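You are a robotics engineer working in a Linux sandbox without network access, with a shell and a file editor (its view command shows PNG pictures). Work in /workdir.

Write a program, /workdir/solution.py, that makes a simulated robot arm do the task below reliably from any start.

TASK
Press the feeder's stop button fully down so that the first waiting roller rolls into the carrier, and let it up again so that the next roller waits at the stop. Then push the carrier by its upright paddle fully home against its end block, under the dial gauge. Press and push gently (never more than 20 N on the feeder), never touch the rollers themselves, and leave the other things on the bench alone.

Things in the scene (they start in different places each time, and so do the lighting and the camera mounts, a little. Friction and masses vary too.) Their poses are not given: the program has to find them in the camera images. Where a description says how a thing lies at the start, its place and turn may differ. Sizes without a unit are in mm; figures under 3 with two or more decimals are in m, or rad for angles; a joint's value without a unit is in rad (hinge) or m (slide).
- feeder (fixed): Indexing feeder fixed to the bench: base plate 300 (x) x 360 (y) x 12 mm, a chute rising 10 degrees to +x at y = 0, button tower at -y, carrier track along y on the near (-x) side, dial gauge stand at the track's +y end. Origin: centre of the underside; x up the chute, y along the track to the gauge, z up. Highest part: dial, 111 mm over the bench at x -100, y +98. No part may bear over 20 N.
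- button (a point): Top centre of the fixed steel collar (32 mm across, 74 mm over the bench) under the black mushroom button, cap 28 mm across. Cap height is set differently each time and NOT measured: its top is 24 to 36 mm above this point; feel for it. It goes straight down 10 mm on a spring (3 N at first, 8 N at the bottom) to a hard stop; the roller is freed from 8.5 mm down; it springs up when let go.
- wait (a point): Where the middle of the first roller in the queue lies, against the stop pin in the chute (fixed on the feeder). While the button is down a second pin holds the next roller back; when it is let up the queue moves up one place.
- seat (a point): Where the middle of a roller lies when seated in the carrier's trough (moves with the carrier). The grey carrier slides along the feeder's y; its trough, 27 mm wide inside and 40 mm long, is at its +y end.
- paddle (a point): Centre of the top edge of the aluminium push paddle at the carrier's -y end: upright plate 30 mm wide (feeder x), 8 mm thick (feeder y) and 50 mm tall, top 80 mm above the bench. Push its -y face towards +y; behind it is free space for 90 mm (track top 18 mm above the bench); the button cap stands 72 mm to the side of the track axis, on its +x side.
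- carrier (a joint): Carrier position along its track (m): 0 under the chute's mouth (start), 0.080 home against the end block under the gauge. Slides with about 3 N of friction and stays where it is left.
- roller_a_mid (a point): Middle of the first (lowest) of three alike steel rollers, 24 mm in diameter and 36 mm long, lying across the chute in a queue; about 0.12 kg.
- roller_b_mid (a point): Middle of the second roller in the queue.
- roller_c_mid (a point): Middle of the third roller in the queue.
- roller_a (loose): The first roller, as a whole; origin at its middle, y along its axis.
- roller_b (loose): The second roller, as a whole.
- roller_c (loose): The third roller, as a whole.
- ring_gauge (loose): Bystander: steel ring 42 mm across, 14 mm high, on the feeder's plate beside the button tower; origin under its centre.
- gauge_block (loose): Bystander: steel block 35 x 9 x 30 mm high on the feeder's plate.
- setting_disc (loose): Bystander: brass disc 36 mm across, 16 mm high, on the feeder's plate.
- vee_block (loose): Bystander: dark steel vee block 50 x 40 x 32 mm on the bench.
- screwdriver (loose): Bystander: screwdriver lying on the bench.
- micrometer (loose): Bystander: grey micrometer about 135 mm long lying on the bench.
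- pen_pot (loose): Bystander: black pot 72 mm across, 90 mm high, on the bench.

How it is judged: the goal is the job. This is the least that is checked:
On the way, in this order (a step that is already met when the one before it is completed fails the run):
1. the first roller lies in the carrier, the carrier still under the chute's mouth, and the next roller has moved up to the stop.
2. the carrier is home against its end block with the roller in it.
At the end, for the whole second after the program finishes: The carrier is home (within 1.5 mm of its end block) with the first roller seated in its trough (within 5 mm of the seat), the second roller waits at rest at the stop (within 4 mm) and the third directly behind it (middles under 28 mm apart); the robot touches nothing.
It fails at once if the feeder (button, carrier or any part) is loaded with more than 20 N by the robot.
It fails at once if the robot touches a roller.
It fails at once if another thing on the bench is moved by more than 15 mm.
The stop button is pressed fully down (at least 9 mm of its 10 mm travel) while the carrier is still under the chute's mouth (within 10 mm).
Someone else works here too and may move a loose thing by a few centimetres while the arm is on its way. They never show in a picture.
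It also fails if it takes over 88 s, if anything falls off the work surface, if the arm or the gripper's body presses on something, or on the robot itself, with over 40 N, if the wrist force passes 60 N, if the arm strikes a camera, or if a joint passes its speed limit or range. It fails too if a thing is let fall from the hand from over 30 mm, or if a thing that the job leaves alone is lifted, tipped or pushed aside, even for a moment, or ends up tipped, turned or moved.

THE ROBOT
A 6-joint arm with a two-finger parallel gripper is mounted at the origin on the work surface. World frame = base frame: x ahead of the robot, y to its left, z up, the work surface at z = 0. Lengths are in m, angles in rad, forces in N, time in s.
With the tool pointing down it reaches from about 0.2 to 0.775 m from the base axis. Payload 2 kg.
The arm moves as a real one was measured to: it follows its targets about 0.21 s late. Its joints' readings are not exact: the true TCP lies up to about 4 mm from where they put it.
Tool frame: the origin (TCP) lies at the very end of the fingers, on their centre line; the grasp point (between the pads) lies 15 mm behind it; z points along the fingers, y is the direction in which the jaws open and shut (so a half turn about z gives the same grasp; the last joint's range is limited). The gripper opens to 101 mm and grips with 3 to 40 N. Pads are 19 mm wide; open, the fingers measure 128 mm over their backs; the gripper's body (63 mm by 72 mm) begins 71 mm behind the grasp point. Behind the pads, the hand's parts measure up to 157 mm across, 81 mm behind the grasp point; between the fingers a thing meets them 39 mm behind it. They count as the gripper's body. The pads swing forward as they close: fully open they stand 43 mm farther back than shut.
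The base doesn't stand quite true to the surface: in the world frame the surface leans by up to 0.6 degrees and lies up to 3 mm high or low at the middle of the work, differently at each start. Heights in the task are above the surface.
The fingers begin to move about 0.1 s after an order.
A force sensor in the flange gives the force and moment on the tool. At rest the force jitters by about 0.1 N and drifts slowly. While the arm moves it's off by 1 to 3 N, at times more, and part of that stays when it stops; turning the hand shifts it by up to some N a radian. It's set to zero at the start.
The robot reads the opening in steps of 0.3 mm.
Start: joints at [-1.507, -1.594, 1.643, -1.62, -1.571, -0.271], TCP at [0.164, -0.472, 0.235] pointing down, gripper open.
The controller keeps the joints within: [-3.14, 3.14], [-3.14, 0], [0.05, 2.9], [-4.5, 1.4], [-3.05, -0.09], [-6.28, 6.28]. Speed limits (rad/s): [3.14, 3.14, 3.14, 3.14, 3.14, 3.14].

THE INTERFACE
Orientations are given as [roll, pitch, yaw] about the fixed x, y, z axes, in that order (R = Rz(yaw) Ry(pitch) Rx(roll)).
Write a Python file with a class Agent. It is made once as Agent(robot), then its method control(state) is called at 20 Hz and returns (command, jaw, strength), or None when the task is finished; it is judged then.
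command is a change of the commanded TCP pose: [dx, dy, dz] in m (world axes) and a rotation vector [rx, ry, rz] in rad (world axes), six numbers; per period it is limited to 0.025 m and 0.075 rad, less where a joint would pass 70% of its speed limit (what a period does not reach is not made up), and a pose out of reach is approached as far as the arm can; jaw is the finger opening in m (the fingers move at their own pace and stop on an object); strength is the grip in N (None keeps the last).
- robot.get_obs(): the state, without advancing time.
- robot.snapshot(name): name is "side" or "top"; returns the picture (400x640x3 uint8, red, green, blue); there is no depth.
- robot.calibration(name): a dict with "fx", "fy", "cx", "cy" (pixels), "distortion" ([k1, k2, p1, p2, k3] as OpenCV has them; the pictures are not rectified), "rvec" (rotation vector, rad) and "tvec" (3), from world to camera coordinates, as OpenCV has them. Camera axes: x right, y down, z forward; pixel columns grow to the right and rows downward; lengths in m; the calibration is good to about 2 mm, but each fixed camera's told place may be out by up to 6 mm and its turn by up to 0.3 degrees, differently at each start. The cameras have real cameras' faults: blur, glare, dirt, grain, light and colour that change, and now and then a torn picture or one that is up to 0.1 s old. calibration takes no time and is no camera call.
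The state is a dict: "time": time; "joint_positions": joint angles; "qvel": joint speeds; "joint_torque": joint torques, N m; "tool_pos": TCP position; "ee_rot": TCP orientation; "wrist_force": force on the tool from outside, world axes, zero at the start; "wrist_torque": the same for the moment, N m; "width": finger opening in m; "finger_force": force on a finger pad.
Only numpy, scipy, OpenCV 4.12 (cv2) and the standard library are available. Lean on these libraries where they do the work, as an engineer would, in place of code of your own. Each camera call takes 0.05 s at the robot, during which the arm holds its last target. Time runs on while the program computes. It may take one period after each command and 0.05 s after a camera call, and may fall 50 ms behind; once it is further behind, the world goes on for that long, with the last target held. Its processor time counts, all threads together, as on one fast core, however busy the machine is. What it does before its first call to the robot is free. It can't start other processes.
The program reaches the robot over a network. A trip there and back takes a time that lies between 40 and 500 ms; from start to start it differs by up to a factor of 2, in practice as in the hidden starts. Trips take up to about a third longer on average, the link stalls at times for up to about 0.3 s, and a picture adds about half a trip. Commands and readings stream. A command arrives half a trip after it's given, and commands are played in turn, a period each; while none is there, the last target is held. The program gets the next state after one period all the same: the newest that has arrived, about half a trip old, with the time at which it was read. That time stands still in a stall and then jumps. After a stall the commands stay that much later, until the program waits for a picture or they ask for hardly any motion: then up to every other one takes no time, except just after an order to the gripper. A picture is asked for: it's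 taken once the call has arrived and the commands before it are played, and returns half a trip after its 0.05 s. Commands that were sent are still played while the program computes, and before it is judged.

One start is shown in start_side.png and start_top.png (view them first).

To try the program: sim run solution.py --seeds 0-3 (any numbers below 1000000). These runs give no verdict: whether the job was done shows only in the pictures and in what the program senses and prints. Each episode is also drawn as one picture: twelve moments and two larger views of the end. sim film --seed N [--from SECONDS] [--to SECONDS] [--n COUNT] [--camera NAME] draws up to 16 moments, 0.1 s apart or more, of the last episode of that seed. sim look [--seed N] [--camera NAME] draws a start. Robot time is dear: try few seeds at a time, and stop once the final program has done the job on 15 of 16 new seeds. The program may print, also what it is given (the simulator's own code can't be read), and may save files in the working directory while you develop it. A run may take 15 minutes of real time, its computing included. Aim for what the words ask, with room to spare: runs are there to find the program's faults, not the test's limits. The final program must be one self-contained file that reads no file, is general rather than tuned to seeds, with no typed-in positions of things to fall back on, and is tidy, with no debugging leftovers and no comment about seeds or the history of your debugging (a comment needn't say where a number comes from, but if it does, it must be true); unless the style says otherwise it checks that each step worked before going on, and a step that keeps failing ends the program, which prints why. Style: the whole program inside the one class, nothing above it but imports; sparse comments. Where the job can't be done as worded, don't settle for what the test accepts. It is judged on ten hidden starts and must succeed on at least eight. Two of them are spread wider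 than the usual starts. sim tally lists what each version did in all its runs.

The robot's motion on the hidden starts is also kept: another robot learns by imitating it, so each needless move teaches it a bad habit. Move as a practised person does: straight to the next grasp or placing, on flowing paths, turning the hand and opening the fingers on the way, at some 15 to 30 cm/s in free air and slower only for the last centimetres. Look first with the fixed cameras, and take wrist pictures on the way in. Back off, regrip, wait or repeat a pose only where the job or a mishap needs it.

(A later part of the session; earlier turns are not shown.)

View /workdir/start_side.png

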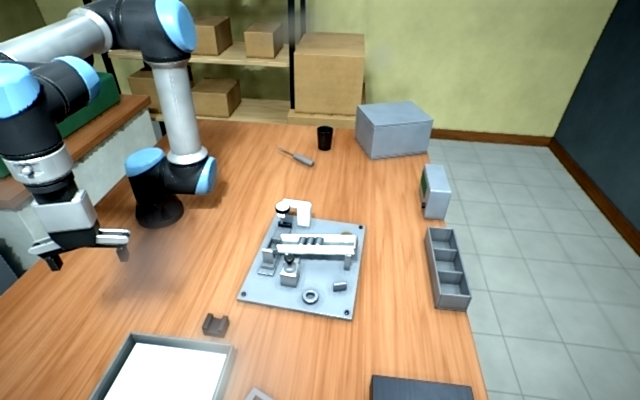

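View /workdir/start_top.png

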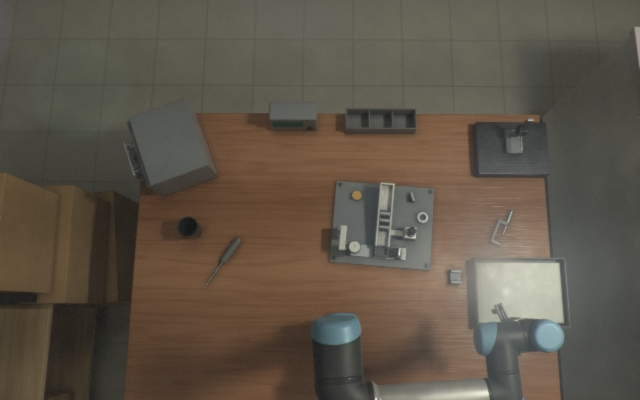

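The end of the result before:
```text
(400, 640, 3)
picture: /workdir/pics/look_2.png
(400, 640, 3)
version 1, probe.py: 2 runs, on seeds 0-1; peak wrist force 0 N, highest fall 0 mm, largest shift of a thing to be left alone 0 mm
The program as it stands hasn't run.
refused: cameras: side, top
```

```bash
cd /workdir; mkdir -p looks; time (for s in $(seq 0 39); do for c in top side; do p=$(sim look --seed $s --camera $c | sed 's/picture: //'); mv $p looks/${c}_$s.png; done; done); python3 -c "
import cv2,numpy as np
for c,(x,y,w,h) in dict(top=(240,120,260,200),side=(190,160,260,200)).items():
    ims=[cv2.imread(f'looks/{c}_{s}.png')[y:y+h,x:x+w] for s in range(40)]
    cv2.imwrite(f'm_{c}.png',np.vstack([np.hstack(ims[i*7:i*7+7]) for i in range(5)]))
"
```

View /workdir/m_top.png

View /workdir/m_side.png

```text

real	1m49.676s
user	0m2.450s
sys	0m0.532s
```

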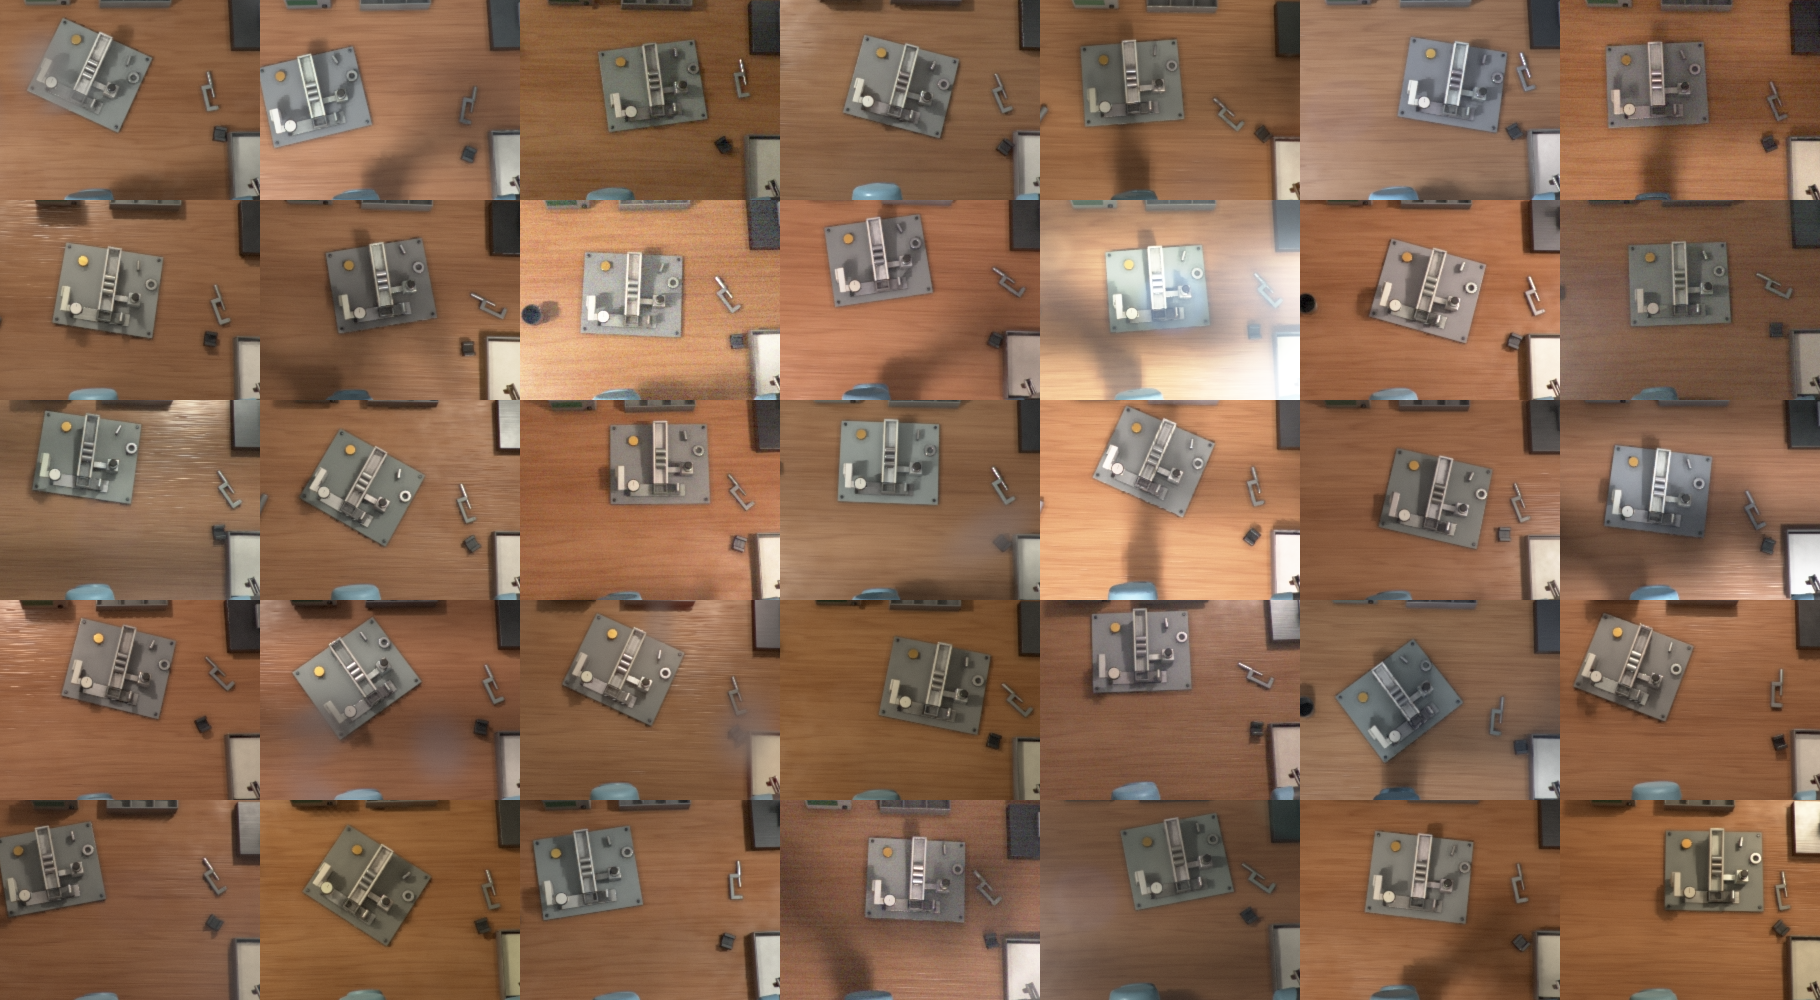

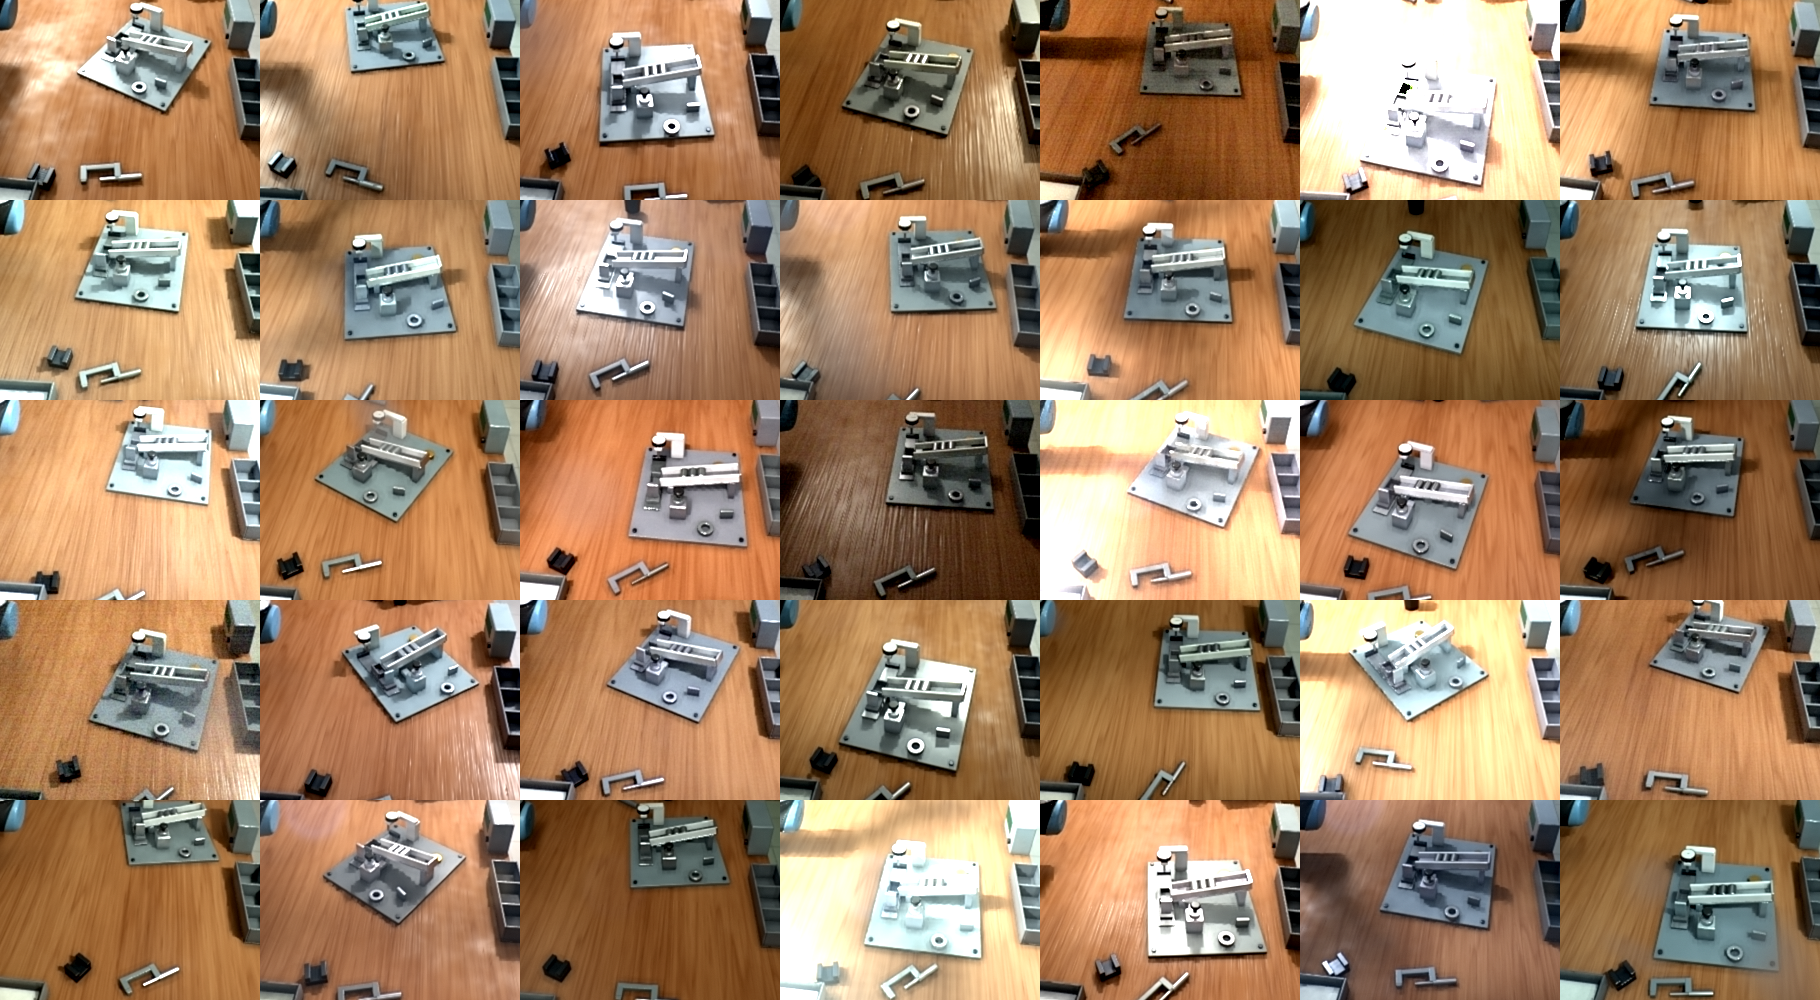

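```bash
cd /workdir; cat > vis.py <<'E'
import numpy as np, cv2
from scipy.optimize import least_squares
HALF=np.array([.15,.18]); TH=.012
def project(cal,P):
    K=np.array([[cal['fx'],0,cal['cx']],[0,cal['fy'],cal['cy']],[0,0,1.]])
    P=np.asarray(P,float)
    R=cv2.Rodrigues(np.asarray(cal['rvec'],float))[0]
    c=P@R.T+cal['tvec']; n=c[...,:2]/c[...,2:]
    r2=(n*n).sum(-1,keepdims=True); k1,k2,p1,p2,k3=cal['distortion']
    return n*(1+r2*(k1+r2*(k2+r2*k3)))*[cal['fx'],cal['fy']]+[cal['cx'],cal['cy']]
def eye(cal):
    return -cv2.Rodrigues(np.asarray(cal['rvec'],float))[0].T@cal['tvec']
def world(pose,P):
    c,s=np.cos(pose[2]),np.sin(pose[2])
    return np.asarray(P,float)@np.array([[c,s,0],[-s,c,0],[0,0,1]])+[pose[0],pose[1],0]
def sample(im,cal,P):
    uv=project(cal,P).astype(np.float32)
    return cv2.remap(im,uv[...,0],uv[...,1],cv2.INTER_LINEAR,borderMode=cv2.BORDER_REPLICATE)
def red(im):
    f=cv2.GaussianBlur(im.astype(np.float32),(0,0),.7)
    return (f[...,0]-f[...,2])/(f[...,0]+f[...,2]+20)
def coarse(im,cal):
    r=red(im); st=.006
    g=np.arange(-.66,.661,st); n=len(g)
    best=[]
    X,Y=np.meshgrid(g,g,indexing='ij')
    m=sample(r,cal,np.stack([X+.5,Y,X*0+TH],-1))
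    a,b=int(round(HALF[0]/st)),int(round(HALF[1]/st))
    for yaw in np.radians(np.arange(-90,90,3)):
        M=cv2.getRotationMatrix2D((n//2,n//2),np.degrees(yaw),1)
        w=cv2.warpAffine(m,M,(n,n),flags=cv2.INTER_LINEAR|cv2.WARP_INVERSE_MAP,borderMode=cv2.BORDER_REPLICATE)
        gx=cv2.blur(np.clip(np.roll(w,-2,0)-np.roll(w,2,0),-.15,.15),(2*b-3,1))
        gy=cv2.blur(np.clip(np.roll(w,-2,1)-np.roll(w,2,1),-.15,.15),(1,2*a-3))
        e=np.stack([np.roll(gx,-a,0),-np.roll(gx,a,0),np.roll(gy,-b,1),-np.roll(gy,b,1)])
        s=e.mean(0)+e.min(0)
        i,j=np.unravel_index(s.argmax(),s.shape)
        p=world((.5,0,yaw),[g[i],g[j],0])
        best.append((s[i,j],p[0],p[1],yaw))
    return max(best)
def fine(im,cal,pose,reach=(.02,.008)):
    r=red(im); pose=np.array(pose,float)
    for R in reach:
        P=[];N=[]
        e=eye(cal)
        for ax in (0,1):
            for sg in (-1,1):
                t=np.linspace(-.93,.93,30)*HALF[1-ax]
                p=np.zeros((30,3));p[:,ax]=sg*HALF[ax];p[:,1-ax]=t
                nn=np.zeros(3);nn[ax]=sg
                facing=(e-world(pose,p[15]))@world((0,0,pose[2]),nn)>0
                p[:,2]=0 if facing else TH
                P.append(p);N.append(np.tile(nn,(30,1)))
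        P=np.vstack(P);N=np.vstack(N)
        d=np.arange(-R-.004,R+.0041,.0005)
        prof=sample(r,cal,world(pose,P[:,None]+N[:,None]*d[None,:,None]))
        g=cv2.GaussianBlur(np.gradient(prof,axis=1),(0,0),sigmaX=4,sigmaY=.01)[:,8:-8]
        k=g.argmax(1); off=d[8:-8][k]; s=np.maximum(g.max(1),0)
        w=np.minimum(s/np.percentile(s,60),1)
        A=np.c_[N[:,0],N[:,1],P[:,0]*N[:,1]-P[:,1]*N[:,0],np.ones(len(P))]
        f=least_squares(lambda x:np.r_[w*(A@x-off),x[3]*1.],np.zeros(4),loss='cauchy',f_scale=.0015)
        pose=np.r_[world(pose,[f.x[0],f.x[1],0])[:2],pose[2]+f.x[2]]
        inl=(np.abs(A@f.x-off)<.003).reshape(4,30).mean(1)
    return pose,inl,f.x[3],np.median(s)
E
cat > t1.py <<'E'
from vis import *
import pickle,time
np.set_printoptions(precision=4,suppress=True)
for i in (0,1):
    d=pickle.load(open(f'data/p00{i}.pkl','rb'))
    print(eye(d['top_cal']),eye(d['side_cal']))
    for k in range(3):
        t=time.time();c=coarse(d['top'][k],d['top_cal']);t=time.time()-t
        for n in('top','side'): print(n,np.array(c),*fine(d[n][k],d[n+'_cal'],c[1:]),round(t,3))
for s in range(40):
  for n in ('top','side'):
    im=cv2.imread(f'looks/{n}_{s}.png')[...,::-1]
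    c=coarse(im,d[n+'_cal']); print(s,n,np.array(c),*fine(im,d[n+'_cal'],c[1:]))
E
python3 t1.py
```

```text
[0.2329 0.0107 1.8021] [ 0.6301 -0.8803  0.7703]
top [ 0.2601  0.6249  0.0298 -0.4189] [ 0.6192  0.0261 -0.4429] [1.     0.8333 1.     1.    ] 0.0014322886030228355 0.011312159 0.045
side [ 0.2601  0.6249  0.0298 -0.4189] [ 0.613   0.0326 -0.4408] [0.9 1.  1.  0.7] 0.0007585788385019613 0.015512792 0.045
top [ 0.2598  0.6249  0.0298 -0.4189] [ 0.6192  0.0261 -0.4427] [1.     0.8333 1.     1.    ] 0.0013901645040992948 0.011423934 0.044
side [ 0.2598  0.6249  0.0298 -0.4189] [ 0.613   0.0326 -0.4412] [0.9    1.     1.     0.7333] 0.0007761926926404177 0.015493638 0.044
top [ 0.2597  0.6249  0.0298 -0.4189] [ 0.6191  0.0261 -0.4428] [1.     0.8333 1.     1.    ] 0.0014024681004904131 0.0113770515 0.044
side [ 0.2597  0.6249  0.0298 -0.4189] [ 0.6132  0.0328 -0.4416] [0.8333 1.     1.     0.6   ] 0.0006138866787624642 0.014532084 0.044
[0.2302 0.0323 1.823 ] [ 0.6361 -0.8612  0.7867]
top [0.3    0.538  0.1676 0.2094] [0.5368 0.1748 0.2143] [1.     0.8333 1.     1.    ] 0.0004178533204216727 0.0108365975 0.046
side [0.3    0.538  0.1676 0.2094] [0.5424 0.1624 0.2085] [1.     0.7    1.     0.0667] -0.00029584102054179773 0.010194514 0.046
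top [0.3    0.538  0.1676 0.2094] [0.5368 0.1749 0.2142] [1.     0.8333 1.     1.    ] 0.0004349298802349088 0.010815635 0.045
side [0.3    0.538  0.1676 0.2094] [0.5425 0.1626 0.2075] [1.     0.7333 1.     0.0667] -0.00037016955044490005 0.009333165 0.045
top [0.3    0.538  0.1676 0.2094] [0.5368 0.1749 0.2143] [1.     0.8333 1.     1.    ] 0.0004518953559185392 0.010867506 0.045
side [0.3    0.538  0.1676 0.2094] [0.5424 0.1625 0.2081] [1.     0.7    1.     0.0667] -0.00026304524217971964 0.009964004 0.045
0 top [ 0.2593  0.6184  0.0474 -0.4712] [ 0.6153  0.0432 -0.455 ] [1.     0.8333 1.     1.    ] 0.0031578381482852587 0.011286764
0 side [ 0.2744  0.6075  0.026  -0.4712] [ 0.6129  0.0395 -0.4782] [0.8333 0.9667 1.     0.    ] 0.0021946445055410664 0.010740642
1 top [0.3    0.538  0.1676 0.2094] [0.5368 0.1748 0.2141] [1.     0.8333 1.     1.    ] 0.000423856330766695 0.010847837
1 side [0.2776 0.5535 0.1524 0.2094] [0.5425 0.1622 0.2089] [1.     0.7    0.9667 0.1   ] -0.0002790041197303854 0.0100519145
2 top [ 0.3     0.5722 -0.1131  0.1047] [ 0.572  -0.1087  0.112 ] [1.     0.8333 1.     1.    ] 0.0002718242341218742 0.012617428
2 side [ 0.261   0.5656 -0.1077  0.1047] [ 0.5667 -0.1076  0.1309] [1.     0.8    1.     0.1667] 0.0006302854507616954 0.01297661
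3 top [ 0.3     0.573  -0.0755 -0.2618] [ 0.5703 -0.07   -0.2819] [1.     0.8667 1.     1.    ] 0.0012243682639897456 0.010041803
3 side [ 0.2761  0.5761 -0.0639 -0.2618] [ 0.5682 -0.0585 -0.2658] [0.8667 1.     0.8333 0.1   ] 0.002063985778375358 0.013992399
4 top [0.3    0.5883 0.0347 0.0524] [0.5849 0.0385 0.0563] [1.     0.8333 1.     1.    ] -0.000523276241539562 0.010870967
4 side [0.2819 0.62   0.03   0.    ] [0.6154 0.0481 0.0161] [0.9667 0.8333 0.9333 0.1333] -0.003117677699065075 0.021291856
5 top [ 0.2999  0.5766 -0.188  -0.2094] [ 0.5739 -0.1845 -0.1857] [1.     0.8333 1.     1.    ] 0.0011029064506101402 0.009615181
5 side [ 0.131  -0.1569 -0.118   1.3614] [-0.1569 -0.1227  1.3446] [0.4    0.2333 0.3    0.1333] 0.002087755696199389 0.000865372
6 top [0.3   0.578 0.018 0.   ] [0.5775 0.0207 0.0281] [1.  0.8 1.  1. ] 0.0018574748856008375 0.012009597
6 side [ 0.2805  0.5952 -0.017  -0.0524] [ 0.5981 -0.0031 -0.0046] [1.     0.9333 0.6    0.0333] -0.0020682786296907555 0.015535736
7 top [ 0.2985  0.5574 -0.0212 -0.1571] [ 0.5563 -0.0217 -0.1784] [1.     0.8667 1.     1.    ] 0.0019484993164549816 0.010051559
7 side [ 0.2685  0.5848 -0.0013 -0.1571] [ 0.577   0.0055 -0.1306] [1.     1.     1.     0.0667] 5.198516993972738e-05 0.011889754
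8 top [ 0.3     0.5765 -0.0608  0.1571] [ 0.5733 -0.0668  0.1418] [1.     0.8333 1.     1.    ] 0.0010852724245505564 0.010254212
8 side [ 0.2661  0.579  -0.1151  0.1571] [ 0.5728 -0.1026  0.1488] [1.     0.7667 0.9667 0.1667] -0.004465236722363968 0.0121761
9 top [ 0.3     0.5401 -0.0381 -0.0524] [ 0.5401 -0.0351 -0.0655] [1.     0.8333 1.     1.    ] 5.8852126322981296e-05 0.009833312
9 side [ 0.2012  0.5242 -0.0568 -0.1047] [ 0.5292 -0.0484 -0.11  ] [1.     1.     0.5333 0.2667] 0.0011090058037076492 0.0043872804
10 top [0.3    0.6743 0.0063 0.1047] [0.6691 0.0134 0.127 ] [1.     0.8333 1.     1.    ] 0.0005058126024465443 0.011264134
10 side [ 0.2762  0.6404 -0.0154  0.1047] [ 0.6379 -0.0155  0.1191] [1.     0.6333 0.7333 0.5   ] -0.004018118994155052 0.010807745
11 top [ 0.2491  0.5631 -0.0568  0.0524] [ 0.5618 -0.0527  0.0525] [1.     0.8333 1.     1.    ] 0.000466366449396122 0.0059654135
11 side [ 0.2709  0.584  -0.06    0.    ] [ 0.5855 -0.0504  0.0175] [1.     0.9333 1.     0.0667] -0.00337347715272019 0.015165564
12 top [ 0.3     0.5558 -0.1001 -0.3142] [ 0.5535 -0.0929 -0.296 ] [1.     0.8333 1.     1.    ] 0.0013318122740271195 0.01145933
12 side [ 0.2739  0.5648 -0.1292 -0.2618] [ 0.5529 -0.1206 -0.2495] [0.9667 1.     1.     0.4667] -0.0013602525650800877 0.016922815
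13 top [ 0.2999  0.578  -0.06    0.    ] [ 0.5781 -0.0613  0.0164] [1.     0.8333 1.     1.    ] 0.0011671263582718166 0.008939087
13 side [ 0.2558  0.572  -0.096   0.    ] [ 0.5707 -0.085   0.012 ] [0.9333 0.9    0.6    0.1333] -0.0025507605901578406 0.008044458
14 top [ 0.293   0.685   0.0557 -0.1571] [ 0.6814  0.0524 -0.1669] [1.     0.8333 1.     1.    ] 0.0022605905144747647 0.008267798
14 side [ 0.2609  0.6589  0.0195 -0.1047] [ 0.6602  0.025  -0.1355] [0.9667 1.     1.     0.1667] -0.0018416353629882374 0.006842368
15 top [ 0.3     0.5699 -0.0025 -0.576 ] [ 0.5684 -0.0003 -0.5393] [1.     0.8333 1.     1.    ] 0.00010406227926073027 0.01014812
15 side [ 0.2539  0.5498 -0.0218 -0.5236] [ 0.5411 -0.015  -0.5254] [0.6333 0.9667 0.8667 0.4667] -0.0024484991338657547 0.007309141
16 top [ 0.3    0.656 -0.144  0.   ] [ 0.6511 -0.1371 -0.0153] [1.     0.8333 1.     1.    ] 0.0003163461837110239 0.010600194
16 side [ 0.2669  0.6737 -0.1269 -0.1047] [ 0.6772 -0.112  -0.0575] [1.     0.9333 1.     0.1667] 0.00028163786147309 0.015255571
17 top [ 0.2907  0.6605 -0.0324 -0.0524] [ 0.6592 -0.0268 -0.057 ] [1.     0.8333 1.     1.    ] 0.00287034573316613 0.010662322
17 side [ 0.2727  0.6558 -0.0082 -0.0524] [ 0.6509 -0.0014 -0.0303] [1.     0.7333 0.5667 0.4667] 0.0003905924522915124 0.011848295
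18 top [ 0.2999  0.6687 -0.0488 -0.4189] [ 0.6654 -0.0457 -0.4414] [1.     0.8333 1.     1.    ] 0.0006769161561050968 0.010614772
18 side [ 0.2218  0.6383 -0.0287 -0.4189] [ 0.6421 -0.0209 -0.3873] [0.8333 1.     0.9667 0.1667] -0.0003713651301258771 0.008306015
19 top [ 0.3     0.5232 -0.1215 -0.2094] [ 0.5244 -0.1208 -0.2458] [1.     0.8333 1.     1.    ] -1.807469466553482e-05 0.010307619
19 side [ 0.2651  0.5507 -0.1742 -0.3142] [ 0.5508 -0.1599 -0.295 ] [0.9667 1.     1.     0.0333] -0.00399081413211631 0.01442997
20 top [ 0.3     0.5562  0.0093 -0.1571] [ 0.5534  0.0142 -0.1413] [1.  0.8 1.  1. ] 0.0013929709930371687 0.010194953
20 side [ 0.2737  0.5674 -0.035  -0.1571] [ 0.564  -0.0162 -0.1296] [0.9667 1.     1.     0.0333] -0.0026007335564351766 0.02028308
21 top [ 0.3     0.6429 -0.0694 -0.2618] [ 0.6372 -0.0635 -0.2636] [1.     0.8333 1.     1.    ] 0.0013127195316976403 0.0105705615
21 side [ 0.2762  0.6508 -0.1184 -0.3142] [ 0.6491 -0.1049 -0.2826] [0.8667 0.9667 1.     0.1   ] -0.0031413330973833033 0.009971082
22 top [0.2618 0.6001 0.0221 0.576 ] [0.6031 0.0197 0.6027] [1.     0.8333 1.     1.    ] 0.0030434438076987294 0.01052998
22 side [ 0.2499  0.6079 -0.0229  0.576 ] [ 0.6061 -0.0171  0.593 ] [0.9667 0.8333 0.9667 0.8333] -0.00777547113868826 0.009670427
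23 top [ 0.277   0.6395 -0.0037 -0.4712] [ 0.6356 -0.0065 -0.4576] [1.     0.8333 1.     1.    ] -2.3305258613293213e-05 0.010121675
23 side [ 0.2762  0.6432 -0.0178 -0.4189] [ 0.642  -0.0034 -0.4412] [0.8667 1.     0.9667 0.0667] -0.0017796124723762619 0.012843834
24 top [ 0.3     0.5741 -0.1998 -0.2094] [ 0.5712 -0.1925 -0.2221] [1.     0.8333 1.     1.    ] 0.0007347052635797516 0.011697059
24 side [ 0.2723  0.5786 -0.1702 -0.2618] [ 0.5776 -0.1679 -0.2093] [0.9667 1.     0.8667 0.5667] 0.0015014949717077576 0.015319047
25 top [0.2527 0.698  0.006  0.    ] [0.7007 0.0023 0.0118] [1.     0.8667 1.     1.    ] 0.00030660966120673905 0.008563251
25 side [ 0.2715  0.6627 -0.0095  0.0524] [ 0.6676 -0.0044  0.0046] [1.     0.4333 1.     0.1333] -0.0012632487864390216 0.01672684
26 top [0.3    0.5181 0.0057 0.6283] [0.5203 0.0126 0.6311] [1. 1. 1. 1.] 0.0004775043350125331 0.010601461
26 side [ 0.2164  0.5038 -0.0047  0.6807] [ 0.5093 -0.0019  0.6848] [1.     0.6    1.     0.5333] -0.0030735525658663575 0.012170415
27 top [ 0.3     0.6487  0.098  -0.4189] [ 0.6465  0.1023 -0.3871] [1.     0.8667 1.     1.    ] 0.000713076015569099 0.010629484
27 side [ 0.2663  0.6326  0.0776 -0.3665] [ 0.621   0.0834 -0.3694] [0.9667 0.9667 0.0333 0.7667] -0.00022237900290643993 0.006561745
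28 top [0.3    0.6465 0.1872 0.1571] [0.64   0.1888 0.1661] [1.     0.8333 1.     1.    ] 0.0002856106823747756 0.011022365
28 side [0.27   0.6759 0.1633 0.1047] [0.6652 0.1785 0.1582] [1.     0.7333 0.9333 0.4   ] -0.005959043620026833 0.01182721
29 top [ 0.3     0.5785 -0.0224 -0.576 ] [ 0.577  -0.0172 -0.5975] [1.     0.8333 1.     1.    ] 0.00230993994385188 0.011110827
29 side [ 0.2672  0.5772 -0.0264 -0.6283] [ 0.5779 -0.0178 -0.6361] [0.2333 1.     1.     0.8333] -0.007233004418596305 0.0074618156
30 top [0.2979 0.6313 0.1301 0.1571] [0.625  0.1273 0.1365] [1.     0.8333 1.     1.    ] 0.0018567914813234544 0.012268317
30 side [0.2743 0.6297 0.0631 0.1571] [0.6284 0.0787 0.1205] [1.     0.7333 1.     0.1   ] -0.0022372494561864777 0.014305582
31 top [ 0.298   0.5956 -0.1252 -0.0524] [ 0.5932 -0.122  -0.0658] [1.     0.8333 1.     1.    ] -0.0003766289768574404 0.008046612
31 side [ 0.2067  0.6103 -0.1564 -0.1047] [ 0.6138 -0.1501 -0.0577] [1.  1.  0.7 0.2] -0.0027149448771151227 0.0073506115
32 top [ 0.2979  0.6666 -0.1316  0.1571] [ 0.6622 -0.1275  0.1678] [1.     0.8333 1.     1.    ] 0.0028056821028253306 0.008791426
32 side [ 0.2404  0.6501 -0.1652  0.1047] [ 0.6472 -0.1576  0.1172] [1.     0.8    0.6333 0.0667] -0.0041959485539181 0.012775453
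33 top [ 0.2946  0.6051 -0.0652 -0.1571] [ 0.6044 -0.0642 -0.1383] [1.     0.8333 1.     1.    ] 0.003671076569593651 0.012192337
33 side [ 0.2681  0.6041 -0.0712 -0.1571] [ 0.5994 -0.0484 -0.137 ] [1.     1.     0.7    0.0667] 0.00012614813497744697 0.011669181
34 top [ 0.3     0.6281 -0.193  -0.0524] [ 0.624  -0.1893 -0.0388] [1.     0.8333 1.     1.    ] -0.0013586318858606514 0.010934731
34 side [ 0.2621  0.6555 -0.1853 -0.1047] [ 0.648  -0.1804 -0.0639] [1.  1.  1.  0.1] 0.00047337652984695447 0.012508191
35 top [0.3    0.6046 0.0092 0.6283] [0.6    0.0136 0.645 ] [1.     0.8333 1.     1.    ] 0.002944439186552379 0.010643949
35 side [ 0.2529  0.5984 -0.0027  0.6283] [ 0.6018 -0.002   0.5996] [1.     0.8    1.     0.4667] -0.006694285588961534 0.011793862
36 top [ 0.3     0.5496  0.1275 -0.1047] [ 0.5503  0.1329 -0.1042] [1.     0.8333 1.     1.    ] 0.002730102833950643 0.010238583
36 side [ 0.2554  0.5646  0.0627 -0.1571] [ 0.5628  0.0781 -0.1116] [0.9 1.  1.  0. ] -0.004975082282526187 0.016002145
37 top [ 0.2991  0.6495 -0.07   -0.1047] [ 0.6418 -0.0678 -0.1002] [1.     0.8333 1.     1.    ] 0.002021990067331665 0.010755703
37 side [ 0.2684  0.6703 -0.0756 -0.1571] [ 0.6682 -0.0637 -0.1567] [1.     0.9667 0.7    0.1   ] -0.0013790411252322615 0.012954792
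38 top [ 0.3    0.566 -0.06   0.   ] [ 0.564  -0.0622  0.0484] [1.     0.8333 1.     1.    ] 0.0013271924581731171 0.011992214
38 side [ 0.2659  0.5571 -0.0571  0.0524] [ 0.5627 -0.0536  0.0439] [1.     0.9333 0.9    0.5333] -0.0033185534983520685 0.013015219
39 top [0.281 0.554 0.156 0.   ] [ 0.5511  0.1557 -0.017 ] [1.     0.8333 1.     1.    ] 0.0003518061048293514 0.00853661
39 side [0.2582 0.5555 0.087  0.0524] [ 0.5566  0.0888 -0.0124] [0.9333 1.     1.     0.8667] -0.006145620996591201 0.00873824
```

```bash
cd /workdir; cat > t2.py <<'E'
from vis import *
import pickle,time
d=pickle.load(open(f'data/p001.pkl','rb')); cal=d['top_cal']
ims=[cv2.imread(f'looks/top_{s}.png')[...,::-1] for s in range(40)]
poses=[fine(im,cal,coarse(im,cal)[1:])[0] for im in ims]
pickle.dump(poses,open('poses.pkl','wb'))
st=.0004
xs=np.arange(.17,-.17,-st); ys=np.arange(.2,-.2,-st)
X,Y=np.meshgrid(xs,ys,indexing='ij')
for z in (.012,.045,.08,.105):
    acc=0
    for im,p in zip(ims,poses):
        uv=project(cal,world(p,np.stack([X,Y,X*0+z],-1))).astype(np.float32)
        w=cv2.remap(im.astype(np.float32),uv[...,0],uv[...,1],cv2.INTER_CUBIC)
        acc=acc+w/w[100:-100,100:-100].mean()*105
    o=np.clip(acc/40,0,255).astype(np.uint8)[...,::-1].copy()
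    for v in range(-200,201,20):
        i=int(round((170-v)/.4)); j=int(round((200-v)/.4))
        cv2.putText(o,str(v),(0,i+4),0,.4,(0,255,255)); cv2.putText(o,str(v),(j-12,12),0,.4,(0,255,255))
        for u in range(-200,201,20):
            cv2.circle(o,(int(round((200-u)/.4)),i),1,(0,0,255),-1)
    cv2.imwrite(f'avg_{int(z*1000)}.png',o)
E
python3 t2.py
```

View /workdir/avg_12.png

View /workdir/avg_80.png

View /workdir/avg_105.png

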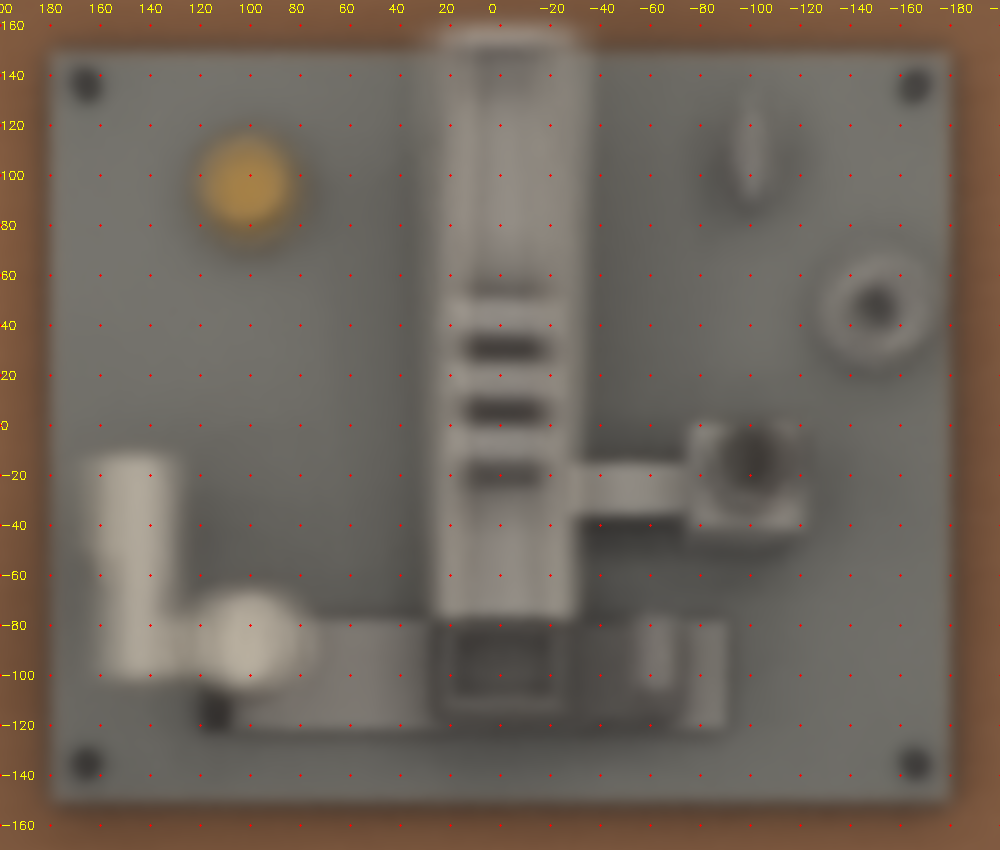

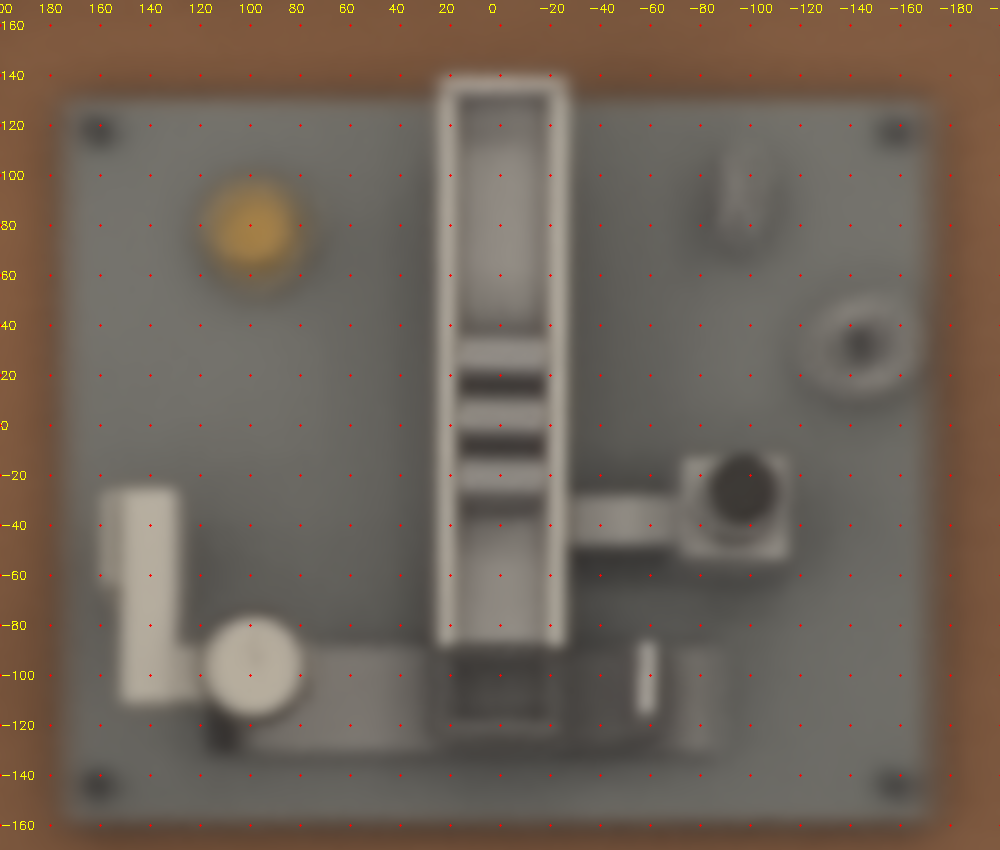

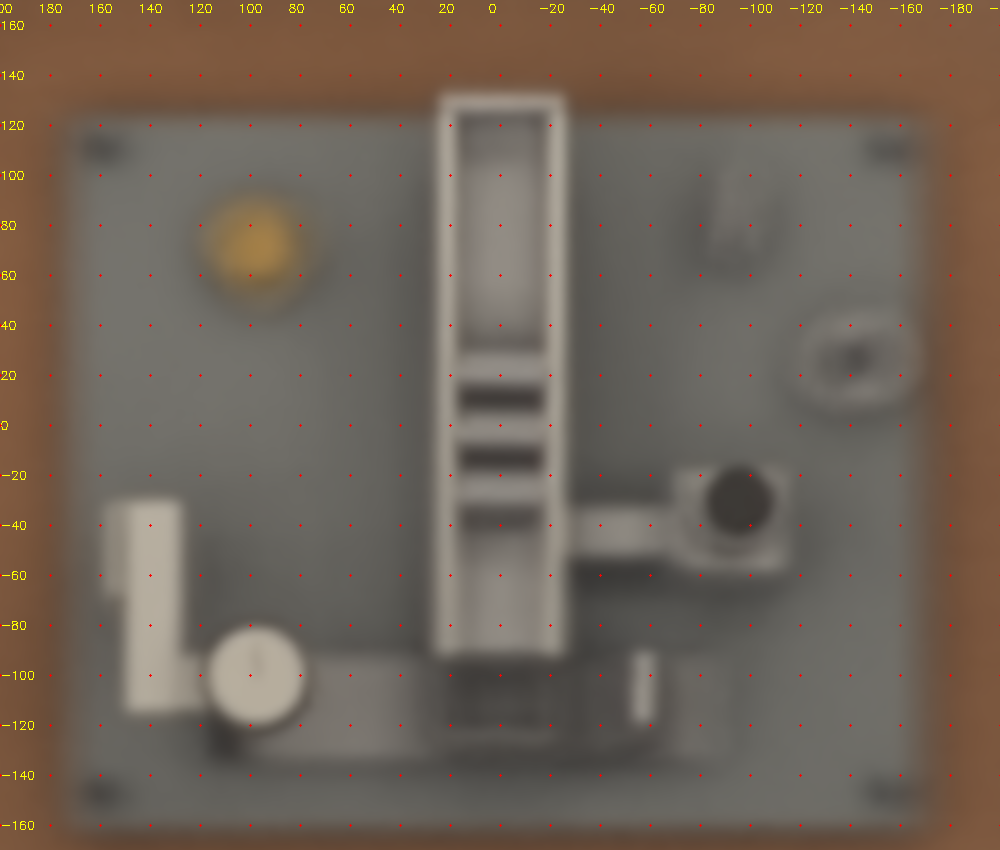

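```bash
cd /workdir; cat > t3.py <<'E'
from vis import *
import pickle,time
d=pickle.load(open(f'data/p001.pkl','rb')); cal0=d['side_cal']
K=np.array([[cal0['fx'],0,cal0['cx']],[0,cal0['fy'],cal0['cy']],[0,0,1.]])
S=np.array([[a*.136,b*.166,.014] for a in(-1,1) for b in (-1,1)])
out=[];tiles=[]
for s in range(40):
    im=cv2.imread(f'looks/side_{s}.png')[...,::-1]
    p=fine(im,cal0,coarse(im,cal0)[1:])[0]
    g=im.astype(np.float32).mean(2); dog=cv2.GaussianBlur(g,(0,0),2.5)-cv2.GaussianBlur(g,(0,0),1.1)
    uv=project(cal0,world(p,S)); 
    t=cv2.resize(cv2.getRectSubPix(im.copy(),(150,130),tuple(map(float,uv.mean(0)))),None,fx=3,fy=3,interpolation=cv2.INTER_CUBIC)
    tiles.append(t[...,::-1])
cv2.imwrite('m.png',np.vstack([np.hstack(tiles[i*4:i*4+4]) for i in range(3)]))
E
python3 t3.py
```

View /workdir/m.png

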